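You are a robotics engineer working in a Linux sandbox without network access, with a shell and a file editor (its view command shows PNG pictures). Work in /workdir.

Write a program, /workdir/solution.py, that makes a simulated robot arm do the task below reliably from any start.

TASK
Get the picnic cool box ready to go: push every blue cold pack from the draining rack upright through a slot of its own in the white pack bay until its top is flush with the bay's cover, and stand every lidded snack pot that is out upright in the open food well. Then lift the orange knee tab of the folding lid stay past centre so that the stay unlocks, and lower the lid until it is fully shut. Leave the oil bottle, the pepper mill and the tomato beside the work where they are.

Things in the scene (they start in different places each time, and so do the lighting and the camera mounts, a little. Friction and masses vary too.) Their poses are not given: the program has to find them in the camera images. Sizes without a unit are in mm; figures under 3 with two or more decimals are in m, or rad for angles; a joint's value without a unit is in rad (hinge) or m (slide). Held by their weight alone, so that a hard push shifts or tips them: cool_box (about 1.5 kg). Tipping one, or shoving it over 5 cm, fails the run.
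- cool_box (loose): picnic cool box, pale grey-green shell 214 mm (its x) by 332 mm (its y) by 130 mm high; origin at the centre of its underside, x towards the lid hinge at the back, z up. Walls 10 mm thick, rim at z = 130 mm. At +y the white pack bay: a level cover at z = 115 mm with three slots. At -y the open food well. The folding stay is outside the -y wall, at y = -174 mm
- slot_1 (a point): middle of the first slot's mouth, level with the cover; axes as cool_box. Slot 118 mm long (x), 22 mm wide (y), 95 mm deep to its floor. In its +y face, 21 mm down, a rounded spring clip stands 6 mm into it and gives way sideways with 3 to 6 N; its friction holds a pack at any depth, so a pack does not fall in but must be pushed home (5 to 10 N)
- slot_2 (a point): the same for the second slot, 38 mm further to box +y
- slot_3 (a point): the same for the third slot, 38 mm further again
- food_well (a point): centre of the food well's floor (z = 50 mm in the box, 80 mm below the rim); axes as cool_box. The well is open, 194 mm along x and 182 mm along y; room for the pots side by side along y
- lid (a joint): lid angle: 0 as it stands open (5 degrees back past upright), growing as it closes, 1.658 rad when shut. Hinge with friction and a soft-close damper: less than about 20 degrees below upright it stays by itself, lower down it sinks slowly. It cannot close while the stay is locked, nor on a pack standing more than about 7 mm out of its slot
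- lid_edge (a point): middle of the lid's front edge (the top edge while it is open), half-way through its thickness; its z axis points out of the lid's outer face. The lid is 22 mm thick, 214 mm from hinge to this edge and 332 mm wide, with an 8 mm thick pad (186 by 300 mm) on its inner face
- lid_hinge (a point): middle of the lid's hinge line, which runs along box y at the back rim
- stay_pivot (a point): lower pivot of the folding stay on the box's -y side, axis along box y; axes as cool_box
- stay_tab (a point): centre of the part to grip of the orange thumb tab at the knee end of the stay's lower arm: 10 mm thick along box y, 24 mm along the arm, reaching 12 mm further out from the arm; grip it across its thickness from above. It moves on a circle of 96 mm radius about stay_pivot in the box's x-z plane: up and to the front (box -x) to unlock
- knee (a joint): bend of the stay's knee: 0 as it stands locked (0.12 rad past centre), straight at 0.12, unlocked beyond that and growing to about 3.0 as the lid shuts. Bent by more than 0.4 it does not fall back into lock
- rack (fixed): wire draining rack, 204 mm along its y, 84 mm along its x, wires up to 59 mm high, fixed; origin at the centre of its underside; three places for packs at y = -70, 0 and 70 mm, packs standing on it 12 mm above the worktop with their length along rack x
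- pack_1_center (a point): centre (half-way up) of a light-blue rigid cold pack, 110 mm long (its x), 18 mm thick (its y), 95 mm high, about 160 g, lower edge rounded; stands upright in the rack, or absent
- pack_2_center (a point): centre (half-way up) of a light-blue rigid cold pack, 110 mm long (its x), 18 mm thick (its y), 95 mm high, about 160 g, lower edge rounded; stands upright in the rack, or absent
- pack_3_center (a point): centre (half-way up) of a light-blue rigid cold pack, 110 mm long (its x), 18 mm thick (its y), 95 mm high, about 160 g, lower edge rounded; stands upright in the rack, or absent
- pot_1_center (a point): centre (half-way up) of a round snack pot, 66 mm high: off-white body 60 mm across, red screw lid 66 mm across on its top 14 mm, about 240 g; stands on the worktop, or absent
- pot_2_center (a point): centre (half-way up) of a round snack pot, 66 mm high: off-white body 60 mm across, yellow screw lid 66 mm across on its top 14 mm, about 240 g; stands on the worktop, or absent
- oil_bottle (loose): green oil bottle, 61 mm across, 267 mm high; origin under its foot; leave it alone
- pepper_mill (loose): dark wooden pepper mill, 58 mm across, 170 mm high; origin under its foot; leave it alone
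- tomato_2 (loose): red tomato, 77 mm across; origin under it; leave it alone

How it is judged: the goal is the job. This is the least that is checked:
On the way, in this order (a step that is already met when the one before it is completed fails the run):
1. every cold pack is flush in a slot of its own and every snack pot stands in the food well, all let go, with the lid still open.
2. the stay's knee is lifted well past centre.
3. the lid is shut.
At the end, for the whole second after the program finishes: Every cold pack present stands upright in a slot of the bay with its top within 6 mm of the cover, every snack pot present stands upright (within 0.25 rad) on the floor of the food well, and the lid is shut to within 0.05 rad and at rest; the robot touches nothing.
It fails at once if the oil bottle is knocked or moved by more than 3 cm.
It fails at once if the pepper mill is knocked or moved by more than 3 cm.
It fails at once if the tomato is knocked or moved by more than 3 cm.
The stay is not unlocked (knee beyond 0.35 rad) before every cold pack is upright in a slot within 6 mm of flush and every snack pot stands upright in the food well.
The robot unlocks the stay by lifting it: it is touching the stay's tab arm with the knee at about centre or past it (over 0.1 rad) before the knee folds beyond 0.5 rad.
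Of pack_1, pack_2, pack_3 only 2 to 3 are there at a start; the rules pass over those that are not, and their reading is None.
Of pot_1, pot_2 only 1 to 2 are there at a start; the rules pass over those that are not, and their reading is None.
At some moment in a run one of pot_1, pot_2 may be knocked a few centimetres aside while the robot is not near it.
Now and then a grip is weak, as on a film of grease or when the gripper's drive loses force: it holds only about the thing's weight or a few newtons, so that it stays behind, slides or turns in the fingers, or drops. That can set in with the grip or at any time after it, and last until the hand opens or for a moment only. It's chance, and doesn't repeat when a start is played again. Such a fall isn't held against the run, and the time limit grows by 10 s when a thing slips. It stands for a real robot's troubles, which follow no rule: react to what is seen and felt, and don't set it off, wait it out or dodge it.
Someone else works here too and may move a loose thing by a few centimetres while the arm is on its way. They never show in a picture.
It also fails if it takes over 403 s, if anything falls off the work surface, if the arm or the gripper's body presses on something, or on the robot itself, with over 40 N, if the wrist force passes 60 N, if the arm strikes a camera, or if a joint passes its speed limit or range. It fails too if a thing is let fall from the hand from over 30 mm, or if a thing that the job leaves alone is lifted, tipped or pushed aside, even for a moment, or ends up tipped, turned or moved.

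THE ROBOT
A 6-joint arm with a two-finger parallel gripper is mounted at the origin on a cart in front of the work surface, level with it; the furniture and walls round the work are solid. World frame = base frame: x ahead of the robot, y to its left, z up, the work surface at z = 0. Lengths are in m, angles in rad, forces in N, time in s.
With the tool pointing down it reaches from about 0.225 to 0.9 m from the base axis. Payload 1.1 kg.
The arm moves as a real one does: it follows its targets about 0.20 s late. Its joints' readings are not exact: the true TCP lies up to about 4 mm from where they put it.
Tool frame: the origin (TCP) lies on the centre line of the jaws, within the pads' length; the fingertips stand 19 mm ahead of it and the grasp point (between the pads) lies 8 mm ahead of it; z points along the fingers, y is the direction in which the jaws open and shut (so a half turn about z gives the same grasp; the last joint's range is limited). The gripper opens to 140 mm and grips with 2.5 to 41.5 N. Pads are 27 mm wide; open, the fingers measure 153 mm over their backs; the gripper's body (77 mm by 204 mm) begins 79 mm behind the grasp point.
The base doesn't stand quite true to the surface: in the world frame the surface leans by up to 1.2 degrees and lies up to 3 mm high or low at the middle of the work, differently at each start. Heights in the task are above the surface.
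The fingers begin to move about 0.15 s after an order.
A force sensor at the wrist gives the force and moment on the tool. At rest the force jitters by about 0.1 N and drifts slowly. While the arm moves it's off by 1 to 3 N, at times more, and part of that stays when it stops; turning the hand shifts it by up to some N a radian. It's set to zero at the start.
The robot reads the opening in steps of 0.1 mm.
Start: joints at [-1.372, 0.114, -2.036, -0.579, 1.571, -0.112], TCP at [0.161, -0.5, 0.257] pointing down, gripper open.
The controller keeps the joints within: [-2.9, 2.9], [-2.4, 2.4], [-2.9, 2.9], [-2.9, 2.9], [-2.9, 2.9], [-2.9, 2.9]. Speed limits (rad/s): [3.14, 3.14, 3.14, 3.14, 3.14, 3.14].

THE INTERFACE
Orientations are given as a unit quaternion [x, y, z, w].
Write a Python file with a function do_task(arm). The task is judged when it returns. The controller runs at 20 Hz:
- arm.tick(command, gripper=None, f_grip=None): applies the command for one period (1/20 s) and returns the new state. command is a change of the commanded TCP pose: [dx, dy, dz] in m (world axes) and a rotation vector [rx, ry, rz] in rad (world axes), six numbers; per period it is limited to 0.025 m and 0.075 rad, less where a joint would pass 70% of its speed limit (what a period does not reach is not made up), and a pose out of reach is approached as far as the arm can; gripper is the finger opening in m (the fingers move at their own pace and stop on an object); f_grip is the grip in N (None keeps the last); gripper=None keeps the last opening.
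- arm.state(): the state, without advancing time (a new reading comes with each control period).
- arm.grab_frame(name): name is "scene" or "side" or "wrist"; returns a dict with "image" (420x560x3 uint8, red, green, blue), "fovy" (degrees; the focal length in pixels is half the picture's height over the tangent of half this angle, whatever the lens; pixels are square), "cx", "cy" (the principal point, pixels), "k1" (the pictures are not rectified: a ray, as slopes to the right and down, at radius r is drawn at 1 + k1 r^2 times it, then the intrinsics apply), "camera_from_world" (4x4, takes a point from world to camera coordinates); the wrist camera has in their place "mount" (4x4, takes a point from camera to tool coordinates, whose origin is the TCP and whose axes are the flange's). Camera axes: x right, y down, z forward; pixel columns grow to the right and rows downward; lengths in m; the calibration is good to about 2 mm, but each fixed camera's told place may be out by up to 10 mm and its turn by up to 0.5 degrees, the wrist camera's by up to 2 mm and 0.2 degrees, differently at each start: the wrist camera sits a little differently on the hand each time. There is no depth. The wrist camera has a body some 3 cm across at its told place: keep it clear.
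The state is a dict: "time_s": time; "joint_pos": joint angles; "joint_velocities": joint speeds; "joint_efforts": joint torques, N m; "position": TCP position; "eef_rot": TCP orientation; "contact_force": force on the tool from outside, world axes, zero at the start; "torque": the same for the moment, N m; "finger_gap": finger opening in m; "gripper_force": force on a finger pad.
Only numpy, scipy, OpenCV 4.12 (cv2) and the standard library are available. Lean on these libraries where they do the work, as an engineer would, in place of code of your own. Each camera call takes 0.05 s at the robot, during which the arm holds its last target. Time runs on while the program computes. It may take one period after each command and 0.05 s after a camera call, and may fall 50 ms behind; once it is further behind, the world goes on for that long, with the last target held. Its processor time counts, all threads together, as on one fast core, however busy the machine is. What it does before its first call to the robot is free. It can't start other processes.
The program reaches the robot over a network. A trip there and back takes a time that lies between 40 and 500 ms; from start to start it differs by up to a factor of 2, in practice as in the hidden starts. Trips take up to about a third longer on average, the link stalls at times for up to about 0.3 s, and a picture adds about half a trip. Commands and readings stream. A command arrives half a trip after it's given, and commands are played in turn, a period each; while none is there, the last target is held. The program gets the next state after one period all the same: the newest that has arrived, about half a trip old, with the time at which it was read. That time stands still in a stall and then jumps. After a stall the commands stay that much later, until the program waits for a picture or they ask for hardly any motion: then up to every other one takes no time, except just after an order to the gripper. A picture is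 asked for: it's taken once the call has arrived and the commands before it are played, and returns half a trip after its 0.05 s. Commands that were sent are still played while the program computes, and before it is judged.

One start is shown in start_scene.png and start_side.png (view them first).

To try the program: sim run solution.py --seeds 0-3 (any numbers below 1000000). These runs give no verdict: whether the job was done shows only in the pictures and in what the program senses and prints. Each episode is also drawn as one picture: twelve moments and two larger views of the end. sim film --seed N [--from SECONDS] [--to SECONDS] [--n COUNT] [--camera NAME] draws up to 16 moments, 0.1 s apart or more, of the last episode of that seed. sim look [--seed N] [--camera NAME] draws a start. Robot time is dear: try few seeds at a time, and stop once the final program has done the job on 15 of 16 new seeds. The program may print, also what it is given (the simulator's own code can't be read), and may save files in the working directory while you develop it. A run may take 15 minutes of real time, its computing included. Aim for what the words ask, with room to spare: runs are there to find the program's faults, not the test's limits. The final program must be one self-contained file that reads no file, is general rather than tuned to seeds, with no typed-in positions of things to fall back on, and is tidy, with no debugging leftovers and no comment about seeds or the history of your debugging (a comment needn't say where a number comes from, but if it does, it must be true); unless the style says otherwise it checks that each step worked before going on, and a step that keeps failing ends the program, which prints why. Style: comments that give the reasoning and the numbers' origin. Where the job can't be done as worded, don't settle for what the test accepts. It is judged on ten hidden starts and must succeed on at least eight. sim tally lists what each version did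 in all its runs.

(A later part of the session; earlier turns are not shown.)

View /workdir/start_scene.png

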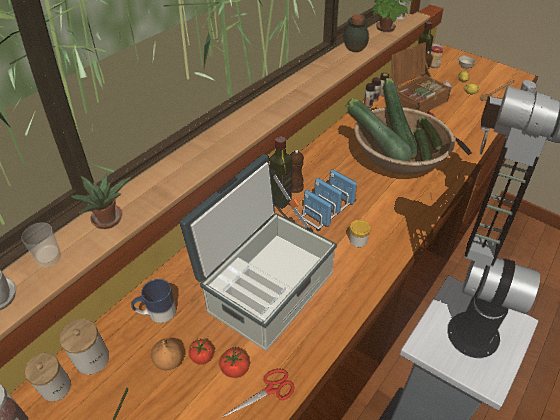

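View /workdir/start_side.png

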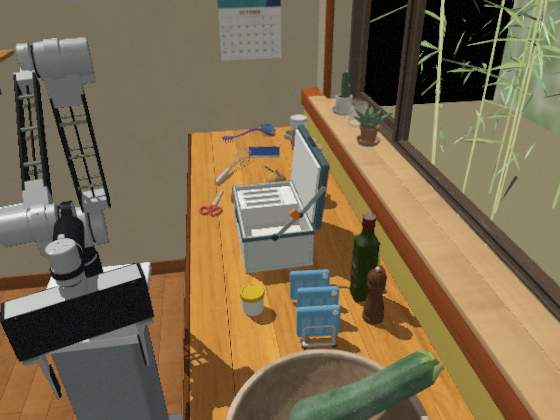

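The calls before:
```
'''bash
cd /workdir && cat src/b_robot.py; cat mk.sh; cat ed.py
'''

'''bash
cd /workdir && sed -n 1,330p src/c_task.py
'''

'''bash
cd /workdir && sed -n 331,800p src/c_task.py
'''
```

```text


# ---- Moving the arm ----

PERIOD = 0.05


class Robot:
    """Smooth moves to absolute tool poses, on top of the arm's incremental commands."""

    def __init__(self, arm):
        self.arm = arm
        self.state = arm.state()
        self.target = self.tool
        self.opening, self.grip_force = WIDE, None
        self.camera_shift = {name: np.zeros(3) for name in ("scene", "side", "wrist")}

    @property
    def tool(self):
        return pose(self.state["position"], Rotation.from_quat(self.state["eef_rot"]))

    @property
    def gap(self):
        return self.state["finger_gap"]

    @property
    def force(self):
        return self.state["contact_force"]

    def step(self, target, **gripper):
        spin = (rotation_of(target) * rotation_of(self.target).inv()).as_rotvec()
        self.state = self.arm.tick(np.r_[target[:3, 3] - self.target[:3, 3], spin], **gripper)
        self.target = target

    def hold(self, seconds):
        for _ in range(round(seconds / PERIOD)):
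            self.step(self.target)

    def move(self, *poses, speed=0.3, stop=None):
        """Go through the poses with rounded corners. Returns False as soon as `stop()` is true."""
        way = [self.target, *poses]
        # At 0.9 rad/s of the tool the joints stay under the 2.2 rad/s where commands are clipped.
        spans = [max(np.linalg.norm((b - a)[:3, 3]) / speed,
                     (rotation_of(b) * rotation_of(a).inv()).magnitude() / 0.9, 1e-3)
                 for a, b in zip(way, way[1:])]
        knots = np.r_[0, np.cumsum(spans)]
        # Two running means over the path round off its start, corners and end; creeping needs none.
        window = 5 if speed > 0.06 else 1
        times = np.clip(np.arange(2 - window, knots[-1] / PERIOD + window) * PERIOD, 0, knots[-1])
        path = np.array([np.interp(times, knots, c) for c in np.array(way)[:, :3, 3].T] + [times])
        for _ in range(2):
            path = uniform_filter1d(path, window, mode="nearest")
        spins = Slerp(knots, Rotation.from_matrix(np.array(way)[:, :3, :3]))
        for *position, time in path.T:
            self.step(pose(position, spins(np.clip(time, 0, knots[-1]))))
            if stop and stop():
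                return False
        return True

    def settle(self, stop=None):
        """Wait until the readings show the arm at rest on its target (its joints have 1 to 2 mm of
        play), or 1.2 s if something holds it off. Their clock stands still when the link stalls."""
        since = self.state["time_s"]
        while self.state["time_s"] - since < 1.2:
            self.step(self.target)
            if stop and stop():
                return False
            if (self.state["time_s"] - since > 0.3 and np.linalg.norm((self.tool - self.target)[:3, 3]) < 0.002
                    and np.abs(self.state["joint_velocities"]).max() < 0.008):
                break
        return True

    def push(self, *poses, speed, limit):
        """A move that ends early if the force changes by `limit`: then the arm is eased back to
        where that was read and that pose is returned, otherwise None.
        Link and servo delay the stop by about 0.5 s and contact adds 3 to 4 N/mm (measured), so
        each 10 mm/s of speed towards something hard can add 20 N."""
        self.settle()
        unloaded, over = self.force, []

        def loaded():
            over.append(self.tool if np.linalg.norm(self.force - unloaded) > limit else None)
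            return len(over) > 1 and over[-1] is not None and over[-2] is not None

        if self.move(*poses, speed=speed, stop=loaded) and self.settle(loaded):
            return None
        self.move(over[-2], speed=0.06)
        return over[-2]

    def look(self, camera="wrist"):
        """Come to rest and take a picture."""
        self.hold(0.35)                   # the arm's 0.2 s lag and the tail of its response
        for _ in range(4):
            view = self.snap(camera)
            if np.abs(self.state["joint_velocities"]).max() < 0.012:
                break
        return view

    def snap(self, camera):
        frame = self.arm.grab_frame(camera)
        self.state = self.arm.state()
        return View(frame, self.tool, self.gap, self.camera_shift[camera])

    def resync(self):
        """At rest and free of contact the arm is on its target: drop any error in our copy of it."""
        self.target = self.tool

    def order(self, opening, force=None):
        """Start the fingers moving."""
        self.opening, self.grip_force = opening, force or self.grip_force
        self.step(self.target, gripper=opening, f_grip=force)

    def await_fingers(self):
        """Wait until the fingers have arrived or stopped on something."""
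        first, last, since = self.gap, self.gap, self.state["time_s"]
        while abs(self.gap - self.opening) > 0.001:
            self.step(self.target)
            if abs(self.gap - last) > 0.0003:
                last, since = self.gap, self.state["time_s"]
            if self.state["time_s"] - since > (0.25 if abs(self.gap - first) > 0.002 else 1.2):
                break

    def fingers(self, opening, force=None):
        self.order(opening, force)
        self.await_fingers()


# ---- Room for the hand ----

def hand_spheres(tool, opening, mount):
    """Centres and radii that stand for the hand and the wrist at a tool pose."""
    rows = [(x, side * (opening / 2 + back), z, 0) for side in (-1, 1) for x in (-PAD_HALF, 0, PAD_HALF)
            for z in np.linspace(TIP, -0.07, 9) for back in (0, 0.0065 + 0.07 * (TIP - z))]
    # The body, with 6 mm to spare.
    rows += [(x, y, BODY_Z - up, 0.006) for x in (-BODY_HALF_X, 0, BODY_HALF_X)
             for y in np.linspace(-BODY_HALF_Y, BODY_HALF_Y, 13) for up in (0, 0.035, 0.07)]
    # The camera, and a bracket that the fixed cameras show on the opposite side.
    rows += [(*mount, 0.025), (-0.045, 0, -0.10, 0.025)]
    rows = np.array(rows)
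    # Fitted to the arm's readings: the wrist is 214 mm behind the TCP, and a 154 mm link, square to
    # the tool, leads from it back to joint 4 in the arm's plane, 59 mm left of the base axis.
    wrist = apply(tool, -0.214 * Z)
    left = turn(Z, np.arctan2(wrist[1], wrist[0]) - np.arcsin(0.059 / np.hypot(*wrist[:2]))).apply(Y)
    link = np.cross(left, tool[:3, 2])
    link *= 0.154 / np.linalg.norm(link)
    return (np.vstack([apply(tool, rows[:, :3]), wrist + np.outer([0, 0.5, 1], link)]),
            np.r_[rows[:, 3], [0.05] * 3])


def block(frame, xs, ys, zs):
    """An obstacle between the given bounds of a frame: (its pose's inverse, its half sizes)."""
    bounds = np.array([xs, ys, zs], float)
    return inv(frame @ pose(bounds.mean(1))), np.ptp(bounds, axis=1) / 2


def clearance(centres, radii, blocks):
    return min(((np.abs(apply(to_block, centres)) - half).max(1) - radii).min() for to_block, half in blocks)
cat src/a_vision.py src/b_robot.py src/c_task.py dev.py > devsol.py
cat src/a_vision.py src/b_robot.py src/c_task.py | grep -vE "^\s*dbg\(" > solution.py
class Ed:
    def __init__(s,f): s.f=f; s.s=open(f).read()
    def rep(s,a,b):
        assert a in s.s,a
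        s.s=s.s.replace(a,b); return s
    def between(s,a,b,new):
        i=s.s.index(a); j=s.s.index(b,i); s.s=s.s[:i]+new+s.s[j:]; return s
    def save(s): open(s.f,'w').write(s.s)
```

```text


# ---- The job ----

LEAN = 0.2            # leaning the hand back keeps its camera off the bottle and the lid
ACROSS = np.pi / 2    # yaw with the jaws along box x and the camera towards +y
TRAVEL_Z = 0.27       # the fingertips pass 30 mm over the tab, whose top is at 220 mm
PACK_TRAVEL_Z = 0.315 # a hanging pack passes 15 mm over it, even if the box has been moved
TRAVEL_X = -0.04      # the hand's body, 109 mm to a corner, stays 35 mm off the lid at any yaw
GRIP_DEPTH = 0.035    # fingertips below a thing's top: for a pack, 10 mm over the rack's wires
CARRY_GRIP = 25.0     # ten times a pot's weight, yet a jammed thing slides before the wrist's 60 N
TRIAL_LIFT = 0.018    # a grip is checked this high, well within the 30 mm that a thing may fall
HOVER = 0.03          # a pack that has slid to the fingertips still arrives above the cover
TRIES = 8             # actions on one thing before giving up

PACK_GRIP = hand((0, 0, PACK_HALF[2] - GRIP_DEPTH + TIP), 0, LEAN)      # tool in the pack's frame
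POT_GRIP_Z = POT_HEIGHT - GRIP_DEPTH + TIP                              # TCP above the pot's foot
# Two pots side by side leave 15 mm to each other and to the walls. The first goes next to the bay,
# where the camera can see it while the second is brought in.
POT_SPOTS = [np.array([-0.025, y, FLOOR_Z]) for y in (-0.024, -0.106)]

# Deviations allowed to a fit: x, y, z, then turns about them. FIXED pins a freedom.
FIXED = 1e-5
SLIDING = (0.02, 0.02, FIXED, FIXED, FIXED, 0.1)


class Slipped(Exception):
    """The thing is not where the hand should have it; `where` is the place to look first."""

    def __init__(self, where):
        self.where = where


def pack_grips():
    """Every way to pinch a pack, as (tool in the pack's frame, width): along each of its axes, from
    all sides in steps of 15 degrees."""
    for jaw, first, second in ((Y, X, Z), (X, Z, Y), (Z, X, Y)):
        for angle in np.arange(24) * np.pi / 12:
            ahead = np.cos(angle) * first + np.sin(angle) * second
            across = np.cross(jaw, ahead)
            if jaw is Y:                  # on the faces, GRIP_DEPTH in from the edge
                edge = 1 / np.max(np.abs(ahead) / PACK_HALF)
                places = [-ahead * (edge - GRIP_DEPTH + TIP)]
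            elif abs(ahead[1]) > 0.6:     # on the rim, the pad's corner 2 mm short of the far face
                beyond = TIP * abs(ahead[1]) + PAD_HALF * abs(across[1]) - (PACK_HALF[1] - 0.002)
                # The pad's deepest corner is at the middle of the rim or 22 mm to one side.
                corner = TIP * ahead + PAD_HALF * across * np.sign(across[1] * ahead[1])
                places = [first * (off - corner @ first) - Y * np.sign(ahead[1]) * beyond
                          for off in (-0.022, 0, 0.022)]
            else:
                continue
            for place in places:
                for flip in (1, -1):
                    axes = Rotation.from_matrix(np.column_stack([flip * across, flip * jaw, ahead]))
                    yield pose(place, axes), 2 * PACK_HALF @ jaw


def on_rim(width):
    """Whether a grip of this width is on a pack's rim rather than on its faces."""
    return width > 2 * PACK_HALF[1]


class Job:
    """Poses are kept in the world frame, but planned in the box's, which lies on the worktop."""

    def __init__(self, arm):
        self.robot = Robot(arm)
        self.box = self.mount = self.rack = None
        self.racked = []                  # poses of the packs still to be fetched
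        self.filled = []                  # numbers of the slots with a pack pushed home
        self.pots = {}                    # colour -> foot, where last seen

    # -- Places and routes --

    def at(self, position, yaw=0.0, tilt=0.0):
        return self.box @ hand(position, yaw, tilt)

    def local(self, T):
        return inv(self.box) @ T

    def overhead(self, point, height, yaw=0.0):
        """Tool pose with the camera at `height` above a point of the box's frame, which is then
        also in line with the jaws (the camera sits 10 mm to one side of them)."""
        camera = apply(hand((0, 0, 0), yaw, LEAN), self.mount * (1, 0, 1))
        return self.at(np.r_[point[:2], height] - camera, yaw, LEAN)

    def route(self, start, goal, height=TRAVEL_Z):
        """Up, along a lane in front of the lid, the stay and the bottle, and down again."""
        ends = self.local(start), self.local(goal)
        turns = [rotation_of(inv(hand((0, 0, 0))) @ T).as_rotvec() for T in ends]
        big_turn = np.linalg.norm(turns[0] - turns[1]) > 0.6
        if np.linalg.norm((ends[0] - ends[1])[:2, 3]) < 0.09 and not big_turn:
            return [raised(start, max(0, (goal - start)[2, 3])), raised(goal, max(0, (start - goal)[2, 3])), goal]
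        ups = [raised(T, max(0, height - T[2, 3])) for T in ends]
        lane = [pose(X * min(0, TRAVEL_X - T[0, 3])) @ T for T in ups]
        # Turning by way of the mean of the two turns from straight ahead never winds the last joint up.
        between = hand((lane[0] + lane[1])[:3, 3] / 2) @ pose(rotation=Rotation.from_rotvec(np.mean(turns, 0)))
        return [self.box @ T for T in (ups[0], lane[0], between, lane[1], ups[1])] + [goal]

    def route_in(self, goal, height, crossing_x):
        """As route(), but a load from outside crosses the wall at `crossing_x`, in front of the tab,
        and then makes for the goal's line, where a fall would leave it clear of the front wall."""
        way = self.route(self.robot.target, goal, height)
        if self.local(self.robot.target)[1, 3] < STAY_Y - 0.04:
            places = (crossing_x, -0.04), (crossing_x, 0.02), (self.local(goal)[0, 3], 0.06)
            way[2:-2] = [pose(apply(self.box, (x, STAY_Y + dy, height)), rotation_of(goal)) for x, dy in places]
        return way

    def travel(self, goal, opening):
        """Take the empty hand to a pose, the fingers moving once it is clear of things."""
        way = self.route(self.robot.target, goal)
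        self.robot.move(way[0])
        self.robot.order(opening)
        self.robot.move(*way[1:])
        self.robot.await_fingers()

    def look_down(self, point, height, yaw=0.0, opening=WIDE):
        self.travel(self.overhead(point, height, yaw), opening)
        view = self.robot.look()
        self.robot.resync()
        return view

    def obstacles(self, but=None):
        box, wall = self.box, 0.013       # 10 mm and the trim
        inner_x, inner_y = (-INNER_X, INNER_X), (-INNER_Y, INNER_Y)
        outer_x, outer_y = (-INNER_X - wall, INNER_X + wall), (-INNER_Y - wall, INNER_Y + wall)
        blocks = [block(box, (-1, 1), (-1, 1), (-1, 0)),
                  block(box, inner_x, inner_y, (0, FLOOR_Z)),
                  block(box, inner_x, (BAY_Y, INNER_Y), (0, COVER_Z)),
                  block(box @ pose(HINGE, turn(Y, LID_SHUT - np.pi / 2)), (-0.008, 0.1), outer_y, (0, LID_LENGTH)),
                  block(box @ pose(PIVOT, turn(Y, -0.82)), (-0.01, 0.22), (-0.006, 0.006), (-0.015, 0.02))]
        for side in (0, 1):
            blocks += [block(box, sorted((inner_x[side], outer_x[side])), outer_y, (0, RIM_Z + 0.002)),
                       block(box, outer_x, sorted((inner_y[side], outer_y[side])), (0, RIM_Z + 0.002))]
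        # The rack (with two packs its middle is known to 35 mm only). What stands behind and beyond
        # it, and past the box's other end, is not located: the hand keeps out of those zones.
        blocks += [block(self.rack, (-0.042, 0.042), (-0.125, 0.125), (0, 0.059)),
                   block(self.rack, (0.075, 1), (-1, 0.25), (0, 0.27)),
                   block(self.rack, (-1, 1), (-1, -0.19), (0, 0.14)),
                   block(box, (-1, 1), (outer_y[1], 1), (0, 0.1))]
        blocks += [(inv(pack), PACK_HALF) for pack in self.racked]
        across = (-POT_LID_R, POT_LID_R)
        return blocks + [block(pose(foot, rotation_of(box)), across, across, (0, POT_HEIGHT))
                         for colour, foot in self.pots.items() if colour != but]

    def room(self, tool, opening, blocks, heights=(0, 0.025, 0.06)):
        """Least distance from the hand to anything as it comes straight down to a pose."""
        centres, radii = hand_spheres(tool, opening, self.mount)
        return min(clearance(centres + Z * h, radii, blocks) for h in heights)

    # -- Finding things --

    def survey(self):
        """Find everything roughly in the fixed cameras, then the box and packs in the wrist's."""
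        robot = self.robot
        fixed = [robot.snap("scene"), robot.snap("side")]
        wrist = robot.snap("wrist")
        self.mount = apply(inv(wrist.tool), wrist.origin)
        area, half = pose(X * np.mean(REACH)), (np.ptp(REACH) / 2, 0.6)
        robot.move(raised(robot.target, 0.07))
        for view in fixed:
            self.box = search_box(view, area, *half, 0.5)
            view = self.look_down((0, -0.02), 0.49)
            self.box, matched = fit_box(view, search_box(view, self.box, 0.05, 0.05, 0.15),
                                        (0.01, 0.01, 0.01, 0.03, 0.03, 0.05))
            dbg('box', pr(self.box), matched)
            if matched > 0.6:
                break
        else:
            raise Failed("the cool box was not found")
        self.calibrate_height()
        self.view_box()
        self.calibrate_side()

        for colour in LID_TINT:
            for view in fixed:
                foot, score = find_lid(view, colour, area, *half)
                dbg(colour, apply(area, foot), score, on_white_body(view, apply(area, foot)))
                if score > 0.5 and on_white_body(view, apply(area, foot)):
                    self.pots[colour] = apply(area, foot)
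                    break
        if not self.pots:
            raise Failed("no snack pot was found")

        # Other things are blue too, but only the packs are so in both pictures at their height.
        points = apply(area, grid(*[np.arange(-h, h, 0.004) for h in half], 0.08))
        both = np.all([v.sample(v.blue(), points) > 0.5 for v in fixed], axis=0)
        patches = blobs(cv2.morphologyEx(both.astype(np.uint8), cv2.MORPH_CLOSE, np.ones((15, 15))), 50)
        if not patches:
            raise Failed("no cold packs were found")
        self.find_racked(apply(inv(self.box), points[max(patches, key=np.sum) > 0].mean(0)))

    def calibrate_height(self):
        """Touch the cover. The camera's place on the hand is some mm out, and this makes heights
        seen and heights felt agree, so that a fingertip can tell when a pack is flush."""
        # Opened 13 mm, the fingertips span more than a slot and lie closer than two slots do: one
        # lands on the cover even if the box has just been moved.
        spot = SLOTS[1] + Z * TIP - X * 0.018             # forward, to keep the camera off the lid
        self.travel(self.at(spot + Z * 0.012), 0.013)
        touch = self.robot.push(self.at(spot - Z * 0.008), speed=0.007, limit=4)
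        if touch is None:
            raise Failed("the bay's cover was not felt where it was seen")
        error = self.local(touch)[2, 3] - spot[2]
        dbg('touch', error)
        self.box = raised(self.box, error)
        self.robot.camera_shift["wrist"] -= Z * error     # the tool's z points down

    def calibrate_side(self):
        """Correct the side camera's place, some 20 mm out at the box, by the locked tab."""
        tab = find_tab(self.robot.snap("side"), self.box, TAB_SEEN, 0.04)
        dbg('tab at', tab)
        if tab is None:
            raise Failed("the stay's tab is not in sight")
        self.robot.camera_shift["side"] += self.box[:3, :3] @ (TAB_SEEN - tab)

    def find_racked(self, near):
        view = self.look_down(near, 0.44)
        for mask in blobs(view.blue(), 1200):             # a pack's top alone covers 3500 px from here
            top = view.on_plane(cv2.findNonZero(mask), self.box, PACK_RACK_Z + PACK_HALF[2] - PACK_EDGE)
            (centre,), axes = cv2.PCACompute(top[:, :2], None)
            guess = self.box @ pose((*centre, PACK_RACK_Z), turn(Z, np.arctan(axes[0, 1] / axes[0, 0])))
            self.racked.append(fit_outlines([outline(view, mask)], guess, SLIDING)[0])
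        self.racked.sort(key=lambda pack: -self.local(pack)[1, 3])      # none is carried over another
        dbg('racked', *[pr(self.local(p)) for p in self.racked])
        if not 2 <= len(self.racked) <= len(SLOTS):
            raise Failed(f"{len(self.racked)} packs were seen in the rack")
        self.rack = self.racked[0] @ pose(-Z * PACK_RACK_Z)
        self.rack[:3, 3] += np.mean(self.racked, axis=0)[:3, 3] - self.racked[0][:3, 3]

    def track_box(self, view):
        """Follow the box, which the clips or someone else may have shifted. Returns how far."""
        box, matched = fit_box(view, self.box, SLIDING)
        if matched < 0.8:
            box, matched = max((box, matched), fit_box(view, search_box(view, self.box, 0.06, 0.06, 0.2), SLIDING),
                               key=lambda fit: fit[1])
        dbg('track', pr(self.local(box)), matched)
        if matched < 0.4:
            raise Failed("the cool box was lost from sight")
        moved, self.box = np.linalg.norm(self.local(box)[:3, 3]), box
        return moved

    def view_box(self):
        view = self.look_down((0, -0.02), 0.49)
        self.track_box(view)
        return view

    def search_places(self, first):
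        """Where to look for a fallen thing: where it left the hand, then all along the way."""
        first, rack = apply(inv(self.box), first), self.local(self.rack)[:3, 3]
        return [(min(x, 0.03), y) for x, y in (first[:2], (0, 0), (-0.08, rack[1] / 2), (-0.08, rack[1]))]

    def hide_other_packs(self, view):
        for pack in self.racked:
            view.cover(apply(pack, PACK_CORNERS))
        for k in self.filled:
            view.cover(apply(self.box, SLOTS[k] + CORNERS * (*SLOT_HALF, 0)))
        return view

    def find_pack(self, near):
        """Full pose of the one pack that is neither waiting in the rack nor pushed home."""
        def loose_blue(view):
            parts = [b for b in blobs(self.hide_other_packs(view).blue(), 150)
                     if (view.on_plane(middle(b), self.box, 0.06)[0, :2] < (0.2, 0.22)).all()]
            if sum(b.sum() for b in parts) < 1000:
                return None
            # Rack wires may cut the blue into pieces; a pack's diagonal is under 200 px from here.
            main = middle(max(parts, key=np.sum))
            return sum(b for b in parts if np.linalg.norm(middle(b) - main) < 100)

        self.view_box()
        for place in self.search_places(near):
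            view = self.look_down(place, 0.47)
            mask = loose_blue(view)
            if mask is None:
                continue
            x, y, _ = view.on_plane(middle(mask), self.box, 0.08)[0]
            # Three views round it; over the box the camera has to stay in front of the lid.
            x = min(x, 0.02 if y > -0.28 else 0.08)
            views = [self.look_down((x + dx, y + dy), 0.45) for dx, dy in ((0, -0.07), (-0.06, 0), (0, 0.07))]
            sightings = [(v, mask) for v in views for mask in [loose_blue(v)] if mask is not None]
            if len(sightings) > 1:
                pack, miss = fit_fallen_pack(sightings, self.box)
                dbg('found pack', pr(self.local(pack)), miss, self.local(pack)[:3, 2])
                if miss < 3:
                    return self.lying_flat(pack)
        raise Failed("a pack that slipped was not found again")

    def lying_flat(self, pack):
        """A pack seen nearly flat on a level surface is exactly so; this takes out the fit's noise."""
        T = self.local(pack)
        face = T[:3, 1] * np.sign(T[2, 1])
        for level in (0, FLOOR_Z, COVER_Z):
            if face[2] > np.cos(0.08) and abs(T[2, 3] - PACK_HALF[1] - level) < 0.005:
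                level_off = Rotation.align_vectors(Z, face)[0]
                return self.box @ pose((*T[:2, 3], level + PACK_HALF[1]), level_off * rotation_of(T))
        return pack

    def in_well(self, point):
        x, y, _ = apply(inv(self.box), point)
        return abs(x) < INNER_X and -INNER_Y < y < BAY_Y

    def see_pot(self, view, colour, half=0.08):
        """Look for an upright pot round its last place, on the worktop, the well's floor or the cover."""
        x, y, _ = apply(inv(self.box), self.pots[colour])
        best = 0.45                       # lids in sight score 0.7 to 0.9, or 0.5 if half hidden
        for level in (0, FLOOR_Z, COVER_Z):
            frame = self.box @ pose((x, y, level))
            foot, score = find_lid(view, colour, frame, half, half)
            in_box = (np.abs((foot + (x, y, 0))[:2]) < (INNER_X, INNER_Y)).all()
            under = FLOOR_Z if self.in_well(apply(frame, foot)) else COVER_Z * in_box
            if score > best and under == level:
                best, self.pots[colour] = score, apply(frame, foot)
        dbg('see pot', colour, best, apply(inv(self.box), self.pots[colour]))
        return best > 0.45

    def find_pot(self, colour):
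        """Measure a pot from straight above, searching for it first if it is not there."""
        def measure():
            x, y, _ = apply(inv(self.box), self.pots[colour])
            return self.see_pot(self.look_down((min(x, 0.03), y), 0.42), colour)

        if measure():
            return
        for place in self.search_places(self.pots[colour]):
            self.pots[colour] = apply(self.box, (*place, 0))
            if self.see_pot(self.look_down(place, 0.49), colour, 0.2) and measure():
                return
        raise Failed(f"the {colour} pot does not stand upright anywhere in sight")

    # -- Gripping and carrying --
```

```text

    def pick_up(self, tool, width, opening, came_along=lambda view: True, speed=0.03, force=CARRY_GRIP):
        """Grip and lift a little; returns the tool's pose as it gripped. If the grip is weak or the
        thing does not come along, it is set down again, the hand withdraws and None is returned."""
        robot = self.robot
        self.travel(raised(tool, GRIP_DEPTH + 0.015), opening)
        touch = robot.push(tool, speed=speed, limit=5)
        if touch is not None and (touch - tool)[2, 3] < 0.005:    # the fingertips met the ground
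            tool, touch = raised(tool, (touch - tool)[2, 3] + 0.001), None
            robot.move(tool, speed=0.02)
        if touch is None:
            robot.fingers(0, force)
            dbg('gripped', robot.gap, robot.state["gripper_force"])
            if self.holds(width, firmly=True):
                robot.move(raised(tool, TRIAL_LIFT), speed=0.05)
                if came_along(robot.look()) and self.holds(width, firmly=True):
                    return tool
                robot.push(tool, speed=0.008, limit=5)
            robot.fingers(opening)
        print("A grip did not take; trying again.")
        robot.move(raised(robot.target, GRIP_DEPTH + 0.025), speed=0.1)
        return None

    def holds(self, width, firmly=False):
        """Whether a thing of this width is between the fingers; `firmly`: squarely, and with the
        force that was ordered (a sound grip reads within 2% of it)."""
        robot = self.robot
        if firmly:
            return abs(robot.gap - width) < 0.004 and robot.state["gripper_force"] > 0.85 * robot.grip_force
        return robot.gap > width - 0.012

    def carry(self, way, width, speed=0.3):
        self.robot.move(*way, speed=speed, stop=lambda: not self.holds(width))
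        view = self.robot.look()
        self.robot.resync()
        self.check_held(width)
        return view

    def check_held(self, width):
        if not self.holds(width):
            print("Something slipped from the hand; looking for it.")
            raise Slipped(self.robot.tool[:3, 3])

    def let_go(self, opening):
        """Open, and rise until the fingertips are above the thing's top."""
        self.robot.fingers(opening)
        self.robot.move(raised(self.robot.target, 0.085), speed=0.12)

    # -- Packs --

    def upright_at(self, slot, bottom):
        """A pack's pose with its lower edge `bottom` above the mouth of a slot."""
        return self.box @ pose(SLOTS[slot] + Z * (PACK_HALF[2] + bottom))

    def slot_under(self, pack):
        """The free slot that the pack stands in, past its clip, or None."""
        for slot in set(range(len(SLOTS))) - set(self.filled):
            T = inv(self.upright_at(slot, 0)) @ pack
            if (np.abs(T[:2, 3]) < 0.008).all() and T[2, 3] < -0.027 and lean_of(T) < 0.15:
                return slot
        return None

    def entry_depth(self, grip):
        """How deep a pack goes in before the fingertips are within 6 mm of the cover."""
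        return apply(grip, [(x, 0, TIP) for x in (-PAD_HALF, PAD_HALF)])[:, 2].min() + PACK_HALF[2] - 0.006

    def stow_pack(self, pack, slot):
        """Act on the pack as it is seen to stand, until it is flush in a slot."""
        tidy = True                       # as it stood in the rack
        for _ in range(TRIES):
            try:
                standing_in = self.slot_under(pack)
                if standing_in is not None:
                    if self.press_home(pack, standing_in):
                        return self.filled.append(standing_in)
                    raise Slipped(pack[:3, 3])
                pack = self.fetch_racked(pack, slot) if tidy else self.fetch_fallen(pack, slot)
            except Slipped as slip:
                pack = self.find_pack(slip.where)
            on_rack = inv(self.rack) @ pack
            tidy = (lean_of(on_rack) < 0.15 and abs(on_rack[2, 3] - PACK_RACK_Z) < 0.01
                    and (np.abs(on_rack[:2, 3]) < (0.03, 0.125)).all())
        raise Failed("a pack could not be brought into its slot")

    def make_way(self, tool):
        """At the rack's nearest place the hand's body passes the stay by a few mm, or not at all if
        the box stands close. Then the box is eased away, by less than the 5 cm that it may be."""
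        body = apply(self.local(tool), CORNERS * (BODY_HALF_X, BODY_HALF_Y, 0) + Z * BODY_Z)
        spare = STAY_Y - TAB_THICK / 2 - body[:, 1].max()
        dbg('spare', spare)
        if spare > 0.004:
            return
        shift = 0.009 - spare
        if shift > 0.04:
            raise Failed("the box stands too close to the rack to get at a pack")
        print(f"The stay is in the hand's way; easing the box {shift * 1000:.0f} mm aside.")
        # The closed fingers push on the bay's wall, in line with the box's weight and low enough
        # not to tip it: 15 N at 90 mm is half of what holds it down.
        start = self.at((0.012, BAY_Y - 0.02, 0.11), 0, LEAN)
        self.travel(start, 0)
        self.robot.push(pose(self.box[:3, 1] * (0.012 + shift)) @ start, speed=0.01, limit=15)
        self.robot.move(start, speed=0.05)
        self.view_box()

    def fetch_racked(self, pack, slot):
        """From the rack into a slot; returns the pack's pose as it is left."""
        if abs(yaw_of(self.local(pack))) > ACROSS:                # either end may point ahead
            pack = pack @ pose(rotation=turn(Z, np.pi))
        self.make_way(pack @ PACK_GRIP)
        (x, y, _), yaw = self.local(pack)[:3, 3], yaw_of(self.local(pack))
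        view = self.look_down((x, y), 0.33, yaw, opening=0.044)   # 13 mm of play, 19 mm off the next pack
        # The box's tilt gives the rack's height to about 3 mm; the top's apparent length refines that.
        pack, miss = fit_pack(view, self.box @ pose((x, y, PACK_RACK_Z), turn(Z, yaw)),
                              (0.02, 0.02, 0.004, FIXED, FIXED, 0.1))
        dbg('fine', pack is not None and pr(self.local(pack)), miss)
        if miss > 3:
            raise Slipped(view.origin)

        def came_along(view):
            held, miss = fit_pack(view, view.tool @ inv(PACK_GRIP), (0.0005, 0.003, 0.01, FIXED, FIXED, 0.01))
            dbg('lifted', held is not None and pr(PACK_GRIP @ inv(view.tool) @ held), miss)
            if miss > 2 or (PACK_GRIP @ inv(view.tool) @ held)[2, 3] < -TRIAL_LIFT / 2:
                return False
            # The jaws centre the pack, so any offset across them is the camera's own.
            self.robot.camera_shift["wrist"] -= Y * (inv(view.tool) @ held)[1, 3]
            return True

        if self.pick_up(pack @ PACK_GRIP, 2 * PACK_HALF[1], 0.044, came_along) is None:
            return pack
        return self.insert(PACK_GRIP, 2 * PACK_HALF[1], slot)

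    def fetch_fallen(self, pack, slot):
        """Bring a fallen pack into a slot, or else lay it on the cover, from where it can be stood up."""
        plan = self.plan_regrip(pack, slot, 0.022) or self.plan_regrip(pack, slot, 0.009)
        if plan is None:
            self.drag_clear(pack)
            raise Slipped(pack[:3, 3])
        grip, width, opening, goal, upright = plan
        # On the rim only the pads' corners bear, so it takes the gripper's full force.
        tool = self.pick_up(pack @ grip, width, opening, speed=0.012, force=40 if on_rim(width) else CARRY_GRIP)
        if tool is None:
            raise Slipped(pack[:3, 3])
        grip = inv(pack) @ tool
        if upright:
            flip = inv(self.upright_at(slot, 0)) @ goal
            return self.insert(pose(rotation=rotation_of(flip)) @ grip, width, slot)
        self.carry(self.route(self.robot.target, raised(goal @ grip, 0.025), PACK_TRAVEL_Z), width, 0.2)
        self.robot.push(raised(goal @ grip, -0.008), speed=0.008, limit=4)
        self.check_held(width)
        self.let_go(opening)
        return goal

    def drag_clear(self, pack):
        """Where no finger fits beside a pack, press on it and drag it towards open space."""
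        blocks, up = self.obstacles(), pack[:3, :3].T @ Z
        top = pack[:3, 3] + Z * np.min(PACK_HALF / (np.abs(up) + 1e-6))
        sides = apply(pack, [X * PACK_HALF, -X * PACK_HALF, Z * PACK_HALF, -Z * PACK_HALF]) + Z * 0.025
        shifts = [turn(Z, a).apply(X * 0.03) for a in np.arange(12) * np.pi / 6]
        shift = max(shifts, key=lambda s: sum(min(clearance(p[None] + s, 0, blocks), 0.03) for p in sides))
        tool = max((pose(top + Z * TIP, rotation_of(self.at((0, 0, 0), yaw, tilt)))
                    for yaw in (0, ACROSS, -ACROSS) for tilt in (0, LEAN)), key=lambda T: self.room(T, 0.02, blocks))
        dbg('drag', shift, self.room(tool, 0.02, blocks))
        if self.room(tool, 0.02, blocks) < 0:
            raise Failed("a pack has fallen where the hand cannot get at it")
        self.travel(raised(tool, 0.025), 0.02)
        self.robot.push(raised(tool, -0.012), speed=0.01, limit=5)
        self.robot.push(pose(shift - Z * 0.0005) @ self.robot.target, speed=0.015, limit=15)
        dbg('dragged', self.robot.force)
        self.robot.move(raised(self.robot.target, 0.05), speed=0.1)

    def plan_regrip(self, pack, slot, play):
        """The grip with most room and least tilt that takes a pack to a slot or, failing that, flat
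        onto the cover, the jaws opening `play` more than they grip. Returns (grip, width, opening,
        the pack's goal pose, whether that is the slot), or None."""
        blocks = self.obstacles()
        half_turns = [pose(), pose(rotation=turn(Z, np.pi))]
        on_cover = self.box @ pose((-0.02, (BAY_Y + INNER_Y) / 2 - 0.004, COVER_Z + PACK_HALF[1]))
        flat = [on_cover @ pose(rotation=turn(X, a)) @ h for a in (ACROSS, -ACROSS) for h in half_turns]

        def strain(tool, opening):
            """Lower is better; infinite for a pose that tilts over 52 degrees, winds the last joint
            more than 2.3 rad of its 2.9, or collides."""
            tilt, forward = np.pi - lean_of(tool), tool[:3, 3] * (1, 1, 0)
            if tilt > 0.91 or tool[:3, 0] @ forward < np.cos(2.3) * np.linalg.norm(forward) * np.hypot(*tool[:2, 0]):
                return np.inf
            room = self.room(tool, opening, blocks)
            return np.inf if room < -0.003 else 0.004 * tilt ** 2 - min(room, 0.006)

        picks = [(strain(pack @ grip, width + play), grip, width) for grip, width in pack_grips()]
        for upright in (True, False):
            options = []
            for cost, grip, width in (p for p in picks if np.isfinite(p[0])):
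                depth = self.entry_depth(grip)
                if upright and depth < 0.032:             # it has to get past the clip, 21 mm down
                    continue
                for goal in [self.upright_at(slot, -depth) @ h for h in half_turns] if upright else flat:
                    # Gripped far from its centre, a lying pack would twist in the fingers.
                    lever = np.linalg.norm((pack @ grip @ pose(Z * TIP) - pack)[:2, 3])
                    options.append((cost + strain(goal @ grip, width + 0.012) + 0.05 * lever, grip, width, goal))
            for cost, grip, width, goal in sorted(options, key=lambda o: o[0]):
                lane = self.route(pack @ grip, goal @ grip, PACK_TRAVEL_Z)[:-1]
                if np.isfinite(cost) and all(self.room(T, width, blocks, (0,)) > 0 for T in lane):
                    dbg('plan', upright, cost, width, pr(self.local(pack @ grip)), pr(self.local(goal @ grip)), lean_of(pack @ grip), lean_of(goal @ grip))
                    return grip, width, width + play, goal, upright
        return None

    def seen_grip(self, wrist, grip, doubtful):
        """The face grip as it really is. The wrist camera, which also measures the slot, gives the
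        pack's place across it and shows whether it has moved in the fingers; if it has, or the
        grip is `doubtful`, the side camera shows how it has slid and turned."""
        held = wrist.tool @ inv(grip)
        self.hide_other_packs(wrist)
        seen, miss = fit_pack(wrist, held, (0.0005, 0.004, 0.01, FIXED, FIXED, 0.005))
        dbg('wrist', seen is not None and pr(inv(held) @ seen), miss)
        # A pack that has not moved reads 0 to 6 mm high in this fit.
        if doubtful or miss > 1.5 or not -0.003 < (inv(held) @ seen)[2, 3] < 0.009:
            side = self.hide_other_packs(self.robot.snap("side"))
            slid, miss = fit_pack(side, held, (0.01, FIXED, 0.02, FIXED, 0.3, FIXED), 8)
            dbg('side', slid is not None and pr(inv(held) @ slid), miss)
            if miss < 1.0:                # good to about 3 mm and 0.03 rad
                held = slid
            seen, miss = fit_pack(wrist, held, (0.003, 0.004, 0.003, FIXED, 0.02, 0.005))
            dbg('wrist2', seen is not None and pr(inv(held) @ seen), miss)
            return inv(seen if miss < 2 else held) @ wrist.tool
        return pose(-Y * (inv(held) @ seen)[1, 3]) @ grip

    def insert(self, grip, width, slot):
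        """Take the held pack over the slot and in as far as the fingers allow; returns its pose."""
        robot = self.robot
        hover = self.upright_at(slot, HOVER) @ grip
        if grip is PACK_GRIP:
            way = self.route_in(hover, PACK_TRAVEL_Z, TRAVEL_X)
        else:
            way = self.route(robot.target, hover, PACK_TRAVEL_Z)
        caught = None
        for aim in (0, 0.003, -0.003, 0.006, -0.006, 0):  # if it catches, it tries beside that
            view = self.carry(way, width)
            if not on_rim(width):         # held by the rim it hides the slots, but the box was just seen
                if self.track_box(view) > 0.01:
                    view = self.carry([self.upright_at(slot, HOVER) @ grip], width, 0.1)
                    self.track_box(view)
                grip = self.seen_grip(view, grip, caught is not None)
            aimed = pose(Y * aim) @ grip
            robot.move(self.upright_at(slot, HOVER - 0.005) @ aimed, self.upright_at(slot, 0.008) @ aimed, speed=0.05)
            caught = robot.push(self.upright_at(slot, -0.011) @ aimed, speed=0.01, limit=8)
            self.check_held(width)
            dbg('entry', caught is None, robot.force)
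            if caught is None:
                break
            way = [self.upright_at(slot, HOVER) @ grip]
        else:
            raise Failed("a pack catches on the mouth of its slot")
        # The clip presses the pack against the -y face, 2 mm off centre: going along spares the box.
        depth = min(self.entry_depth(grip), 0.05)
        robot.push(self.upright_at(slot, -depth) @ pose(-Y * 0.002) @ grip, speed=0.02, limit=16)
        dbg('in', robot.force, robot.state["gripper_force"])
        expected = robot.tool @ inv(grip)
        self.let_go(width + 0.012)
        view = self.look_down(SLOTS[slot], 0.39, opening=0.06)
        self.track_box(view)
        # The top's apparent length tells its height, to about 2 mm.
        pack, miss = fit_pack(self.hide_other_packs(view), expected, (0.003, 0.003, 0.03, 0.02, 0.02, 0.02))
        dbg('seat', pack is not None and pr(inv(self.upright_at(slot, 0)) @ pack), miss)
        if miss > 2 or self.slot_under(pack) != slot:
            raise Slipped(expected[:3, 3])
        return pack

    def press_home(self, pack, slot):
        """Push with the closed fingertips; flush means that they stop level with the cover."""
        flush = self.at(SLOTS[slot] + Z * TIP - Y * 0.002)
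        proud = self.local(pack)[2, 3] + PACK_HALF[2] - COVER_Z
        self.travel(raised(flush, proud + 0.012), 0)
        # The clip takes 10 N at most; ending 3 mm below the cover limits the last push to about 20 N.
        self.robot.push(raised(flush, -0.003), speed=0.02, limit=18)
        self.robot.settle()
        left = (self.robot.tool - flush)[2, 3]
        dbg('pressed', left, self.robot.force)
        self.robot.move(raised(self.robot.target, 0.02), speed=0.06)
        return abs(left) < 0.003

    # -- Pots --

    def stow_pot(self, colour, spot):
        robot, width = self.robot, 2 * POT_LID_R - 0.001          # the pads' ribs take up 1 mm
        held = pose(Z * POT_GRIP_Z) @ hand((0, 0, 0), ACROSS)     # tool in the pot's frame

        def slide(view):
            """How far the pot has slid down in the fingers, by its lid's apparent size."""
            drops = np.arange(0, GRIP_DEPTH, 0.003)
            scores = [find_lid(view, colour, view.tool @ inv(held) @ pose(-Z * d), 0.012, 0.012)[1] for d in drops]
            dbg('pot slide', drops[np.argmax(scores)], max(scores))
            return drops[np.argmax(scores)] if max(scores) > 0.3 else GRIP_DEPTH

        for _ in range(TRIES):
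            self.find_pot(colour)
            foot = apply(inv(self.box), self.pots[colour])
            if self.in_well(self.pots[colour]) and self.leaves_room(colour):
                return
            blocks = self.obstacles(but=colour)
            yaw, opening = max(((ACROSS + d, o) for d in np.arange(-2.4, 0.5, 0.2) for o in (0.1, 0.08)),
                               key=lambda c: min(self.room(self.at(foot + Z * POT_GRIP_Z, c[0]), c[1], blocks), 0.012)
                               - 0.002 * abs(c[0] - ACROSS) + 0.2 * c[1])
            dbg('pot grip', yaw, opening)
            if self.pick_up(self.at(foot + Z * POT_GRIP_Z, yaw), width, opening,
                            lambda view: slide(view) < TRIAL_LIFT * 0.6) is None:
                continue
            try:
                # To have less far to fall it stays low, its foot at 175 mm and the fingers 40 mm
                # in front of the tab, and it hovers 10 mm over the rim.
                hover = Z * (RIM_Z + 0.01 - FLOOR_Z)
                view = self.carry(self.route_in(self.box @ pose(spot + hover) @ held, 0.225, -0.06), width)
                self.track_box(view)
                place = self.box @ pose(self.free_spot(view, colour, spot))
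                # A last look from as high as it can have slid, then down by touch.
                view = self.carry([raised(place, h) @ held for h in (hover[2], GRIP_DEPTH)], width, 0.06)
                if robot.push(raised(place, slide(view) + 0.01) @ held, speed=0.02, limit=4) is None:
                    robot.push(raised(place, -0.008) @ held, speed=0.008, limit=4)
                dbg('pot down', pr(inv(place @ held) @ robot.tool), robot.gap)
                self.pots[colour] = place[:3, 3]
                self.let_go(width + 0.016)
            except Slipped as slip:
                self.pots[colour] = slip.where
        raise Failed(f"the {colour} pot could not be stood in the well")

    def spot_room(self, spot, others):
        """Least gap from a pot at `spot`, and the open fingers at its sides, to the other pots."""
        outline = spot + np.outer([-0.022, 0, 0.022], X)  # three discs cover the pot and the fingers
        return min([np.linalg.norm((outline - apply(inv(self.box), foot))[:, :2], axis=1).min() - 2 * POT_LID_R
                    for foot in others], default=np.inf)

    def free_spot(self, view, colour, spot):
        """The planned spot, or the roomiest if the other pot has come to stand near it."""
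        others = [c for c in self.pots if c != colour and self.in_well(self.pots[c])]
        for other in others:
            self.see_pot(view, other)
        feet = [self.pots[c] for c in others]
        if self.spot_room(spot, feet) > 0.008:
            return spot
        # These keep a pot 7 mm off the end walls and the hand's body 10 mm off the lid.
        spots = [np.array([x, y, FLOOR_Z]) for x in (-0.038, -0.012) for y in (-0.116, -0.014)]
        spot = max(spots, key=lambda s: self.spot_room(s, feet))
        if self.spot_room(spot, feet) < 0:
            raise Failed("the first pot has moved and leaves no room for the second")
        return spot

    def leaves_room(self, colour):
        """Whether a pot in the well can stay there, or is in the way of one still to come."""
        waiting = any(not self.in_well(foot) for foot in self.pots.values())
        return not waiting or max(self.spot_room(s, [self.pots[colour]]) for s in POT_SPOTS) > 0.008

    # -- The stay and the lid --

    def check_packed(self):
        view = self.view_box()
        for slot in self.filled:
            top = apply(self.box, SLOTS[slot] + np.outer(np.linspace(-0.04, 0.04, 20), X) - Y * 0.002)
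            if view.sample(view.blue(), top).mean() < 0.6:
                raise Failed(f"slot {slot + 1} does not show its pack")
        return [c for c in self.pots if not (self.see_pot(view, c) and self.in_well(self.pots[c]))]

    def tab_swing(self):
        """How far the tab has swung from its locked place, by the side camera (0 if not seen)."""
        middle_of_swing = PIVOT + turn(Y, -0.35).apply(TAB_SEEN - PIVOT)
        tab = find_tab(self.robot.snap("side"), self.box, middle_of_swing, 0.055)
        if tab is None:
            return 0.0
        (x, _, z), (x0, _, z0) = tab - PIVOT, TAB_SEEN - PIVOT
        dbg('tab swing', np.arctan2(z, x) - np.arctan2(z0, x0))
        return np.arctan2(z, x) - np.arctan2(z0, x0)

    def on_tab(self, angle, back=0.0):
        """The hand gripping the tab and turning with it, or drawn back from there."""
        # The circle is drawn in by 3 mm over the swing, so that errors press on the box, not lift it.
        radius = TAB_RADIUS - 0.0055 * (angle - TAB_LOCKED)
        place = PIVOT + radius * np.array([np.cos(angle), 0, np.sin(angle)])
        return self.at(place, 0, LEAN + angle - TAB_LOCKED) @ pose(-Z * (GRASP + back))

    def unlock_stay(self):
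        """Swing the tab 0.55 rad, which by the measured linkage bends the knee 0.9 rad; 0.4 rad of
        swing (knee 0.7) is accepted, well beyond the 0.4 from which it stays unlocked."""
        robot, swung = self.robot, 0.0
        self.calibrate_side()
        for _ in range(4):
            angle = TAB_LOCKED + swung
            self.travel(self.on_tab(angle, 0.06), 0.04)
            self.track_box(robot.look())
            robot.move(self.on_tab(angle, 0.05), speed=0.05)
            if robot.push(self.on_tab(angle), speed=0.025, limit=5) is None:
                # The stay needs about 2 N, but 10 N would lift this side of the box. The pivot is
                # known to a few mm only, so the grip is light enough for the tab to slide instead.
                robot.fingers(0, 4)
                dbg('tab', robot.gap, robot.force)
                if abs(robot.gap - TAB_THICK) < 0.003:
                    robot.push(*map(self.on_tab, np.linspace(angle, TAB_LOCKED + 0.55, 12)), speed=0.012, limit=12)
                dbg('swung', robot.gap, robot.force)
                robot.fingers(0.04)
            robot.move(robot.target @ pose(-Z * 0.06), speed=0.1)
            self.view_box()
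            swung = self.tab_swing()
            if swung > 0.4:
                return
            swung *= swung > 0.1          # less than that is noise: it has fallen back into lock
        raise Failed("the stay did not unlock")

    def on_lid(self, angle, off=0.0):
        """The upright hand with its fingertips `off` from the lid's outer face, 30 mm from its edge."""
        rise = LID_SHUT - angle
        along, out = np.array([-np.cos(rise), 0, np.sin(rise)]), np.array([np.sin(rise), 0, np.cos(rise)])
        return self.at(HINGE + along * (LID_LENGTH - 0.03) + out * (LID_THICK + off) + (PAD_HALF, 0, TIP))

    def shut_lid(self):
        """Draw the lid over from behind until its damper takes it down, and feel that it is shut."""
        robot = self.robot
        behind = self.on_lid(0, 0.012)
        robot.order(0.02)
        robot.move(self.at((TRAVEL_X, 0, behind[2, 3] + 0.07)), raised(behind, 0.07), speed=0.25)
        # Drawing the lid takes under 1 N; 7 N at its top would tip the box.
        if (robot.push(behind, speed=0.03, limit=5) is not None
                or robot.push(*map(self.on_lid, np.arange(0.1, 0.95, 0.1)), speed=0.035, limit=4.5) is not None):
            robot.move(robot.target @ pose((0.01, 0, 0)), raised(robot.target, 0.1), speed=0.1)
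            raise Failed("the lid does not give way")
        robot.move(*[self.on_lid(a, 0.005) for a in np.arange(1.0, LID_SHUT - 0.1, 0.1)], speed=0.04)
        shut = self.on_lid(LID_SHUT)
        for _ in range(4):
            robot.push(raised(shut, -0.006), speed=0.008, limit=6)
            robot.settle()
            gap = (robot.tool - shut)[2, 3]
            dbg('lid', gap, robot.force)
            robot.move(raised(robot.target, 0.004), speed=0.03)
            if abs(gap) < 0.004:          # 0.025 rad at this distance from the hinge
                return robot.move(raised(shut, 0.1), speed=0.15)
        robot.move(raised(robot.target, 0.1), speed=0.15)
        raise Failed(f"the lid stays {gap * 1000:.0f} mm open")

    def run(self):
        self.survey()
        while self.racked:
            self.stow_pack(self.racked.pop(0), min(set(range(len(SLOTS))) - set(self.filled)))
        for _ in range(3):
            nearest_first = sorted(self.pots, key=lambda c: -apply(inv(self.box), self.pots[c])[1])
            for colour, spot in zip(nearest_first, POT_SPOTS):
                self.stow_pot(colour, spot)
            if not self.check_packed():
                break
        else:
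            raise Failed("not every pot stands in the well")
        self.unlock_stay()
        self.shut_lid()
        self.robot.settle()


def do_task(arm):
    job = Job(arm)
    try:
        job.run()
        print(f"Done: {len(job.filled)} packs and {len(job.pots)} pot(s) are in, and the lid is shut.")
    except Failed as why:
        print("Stopped:", why)
```

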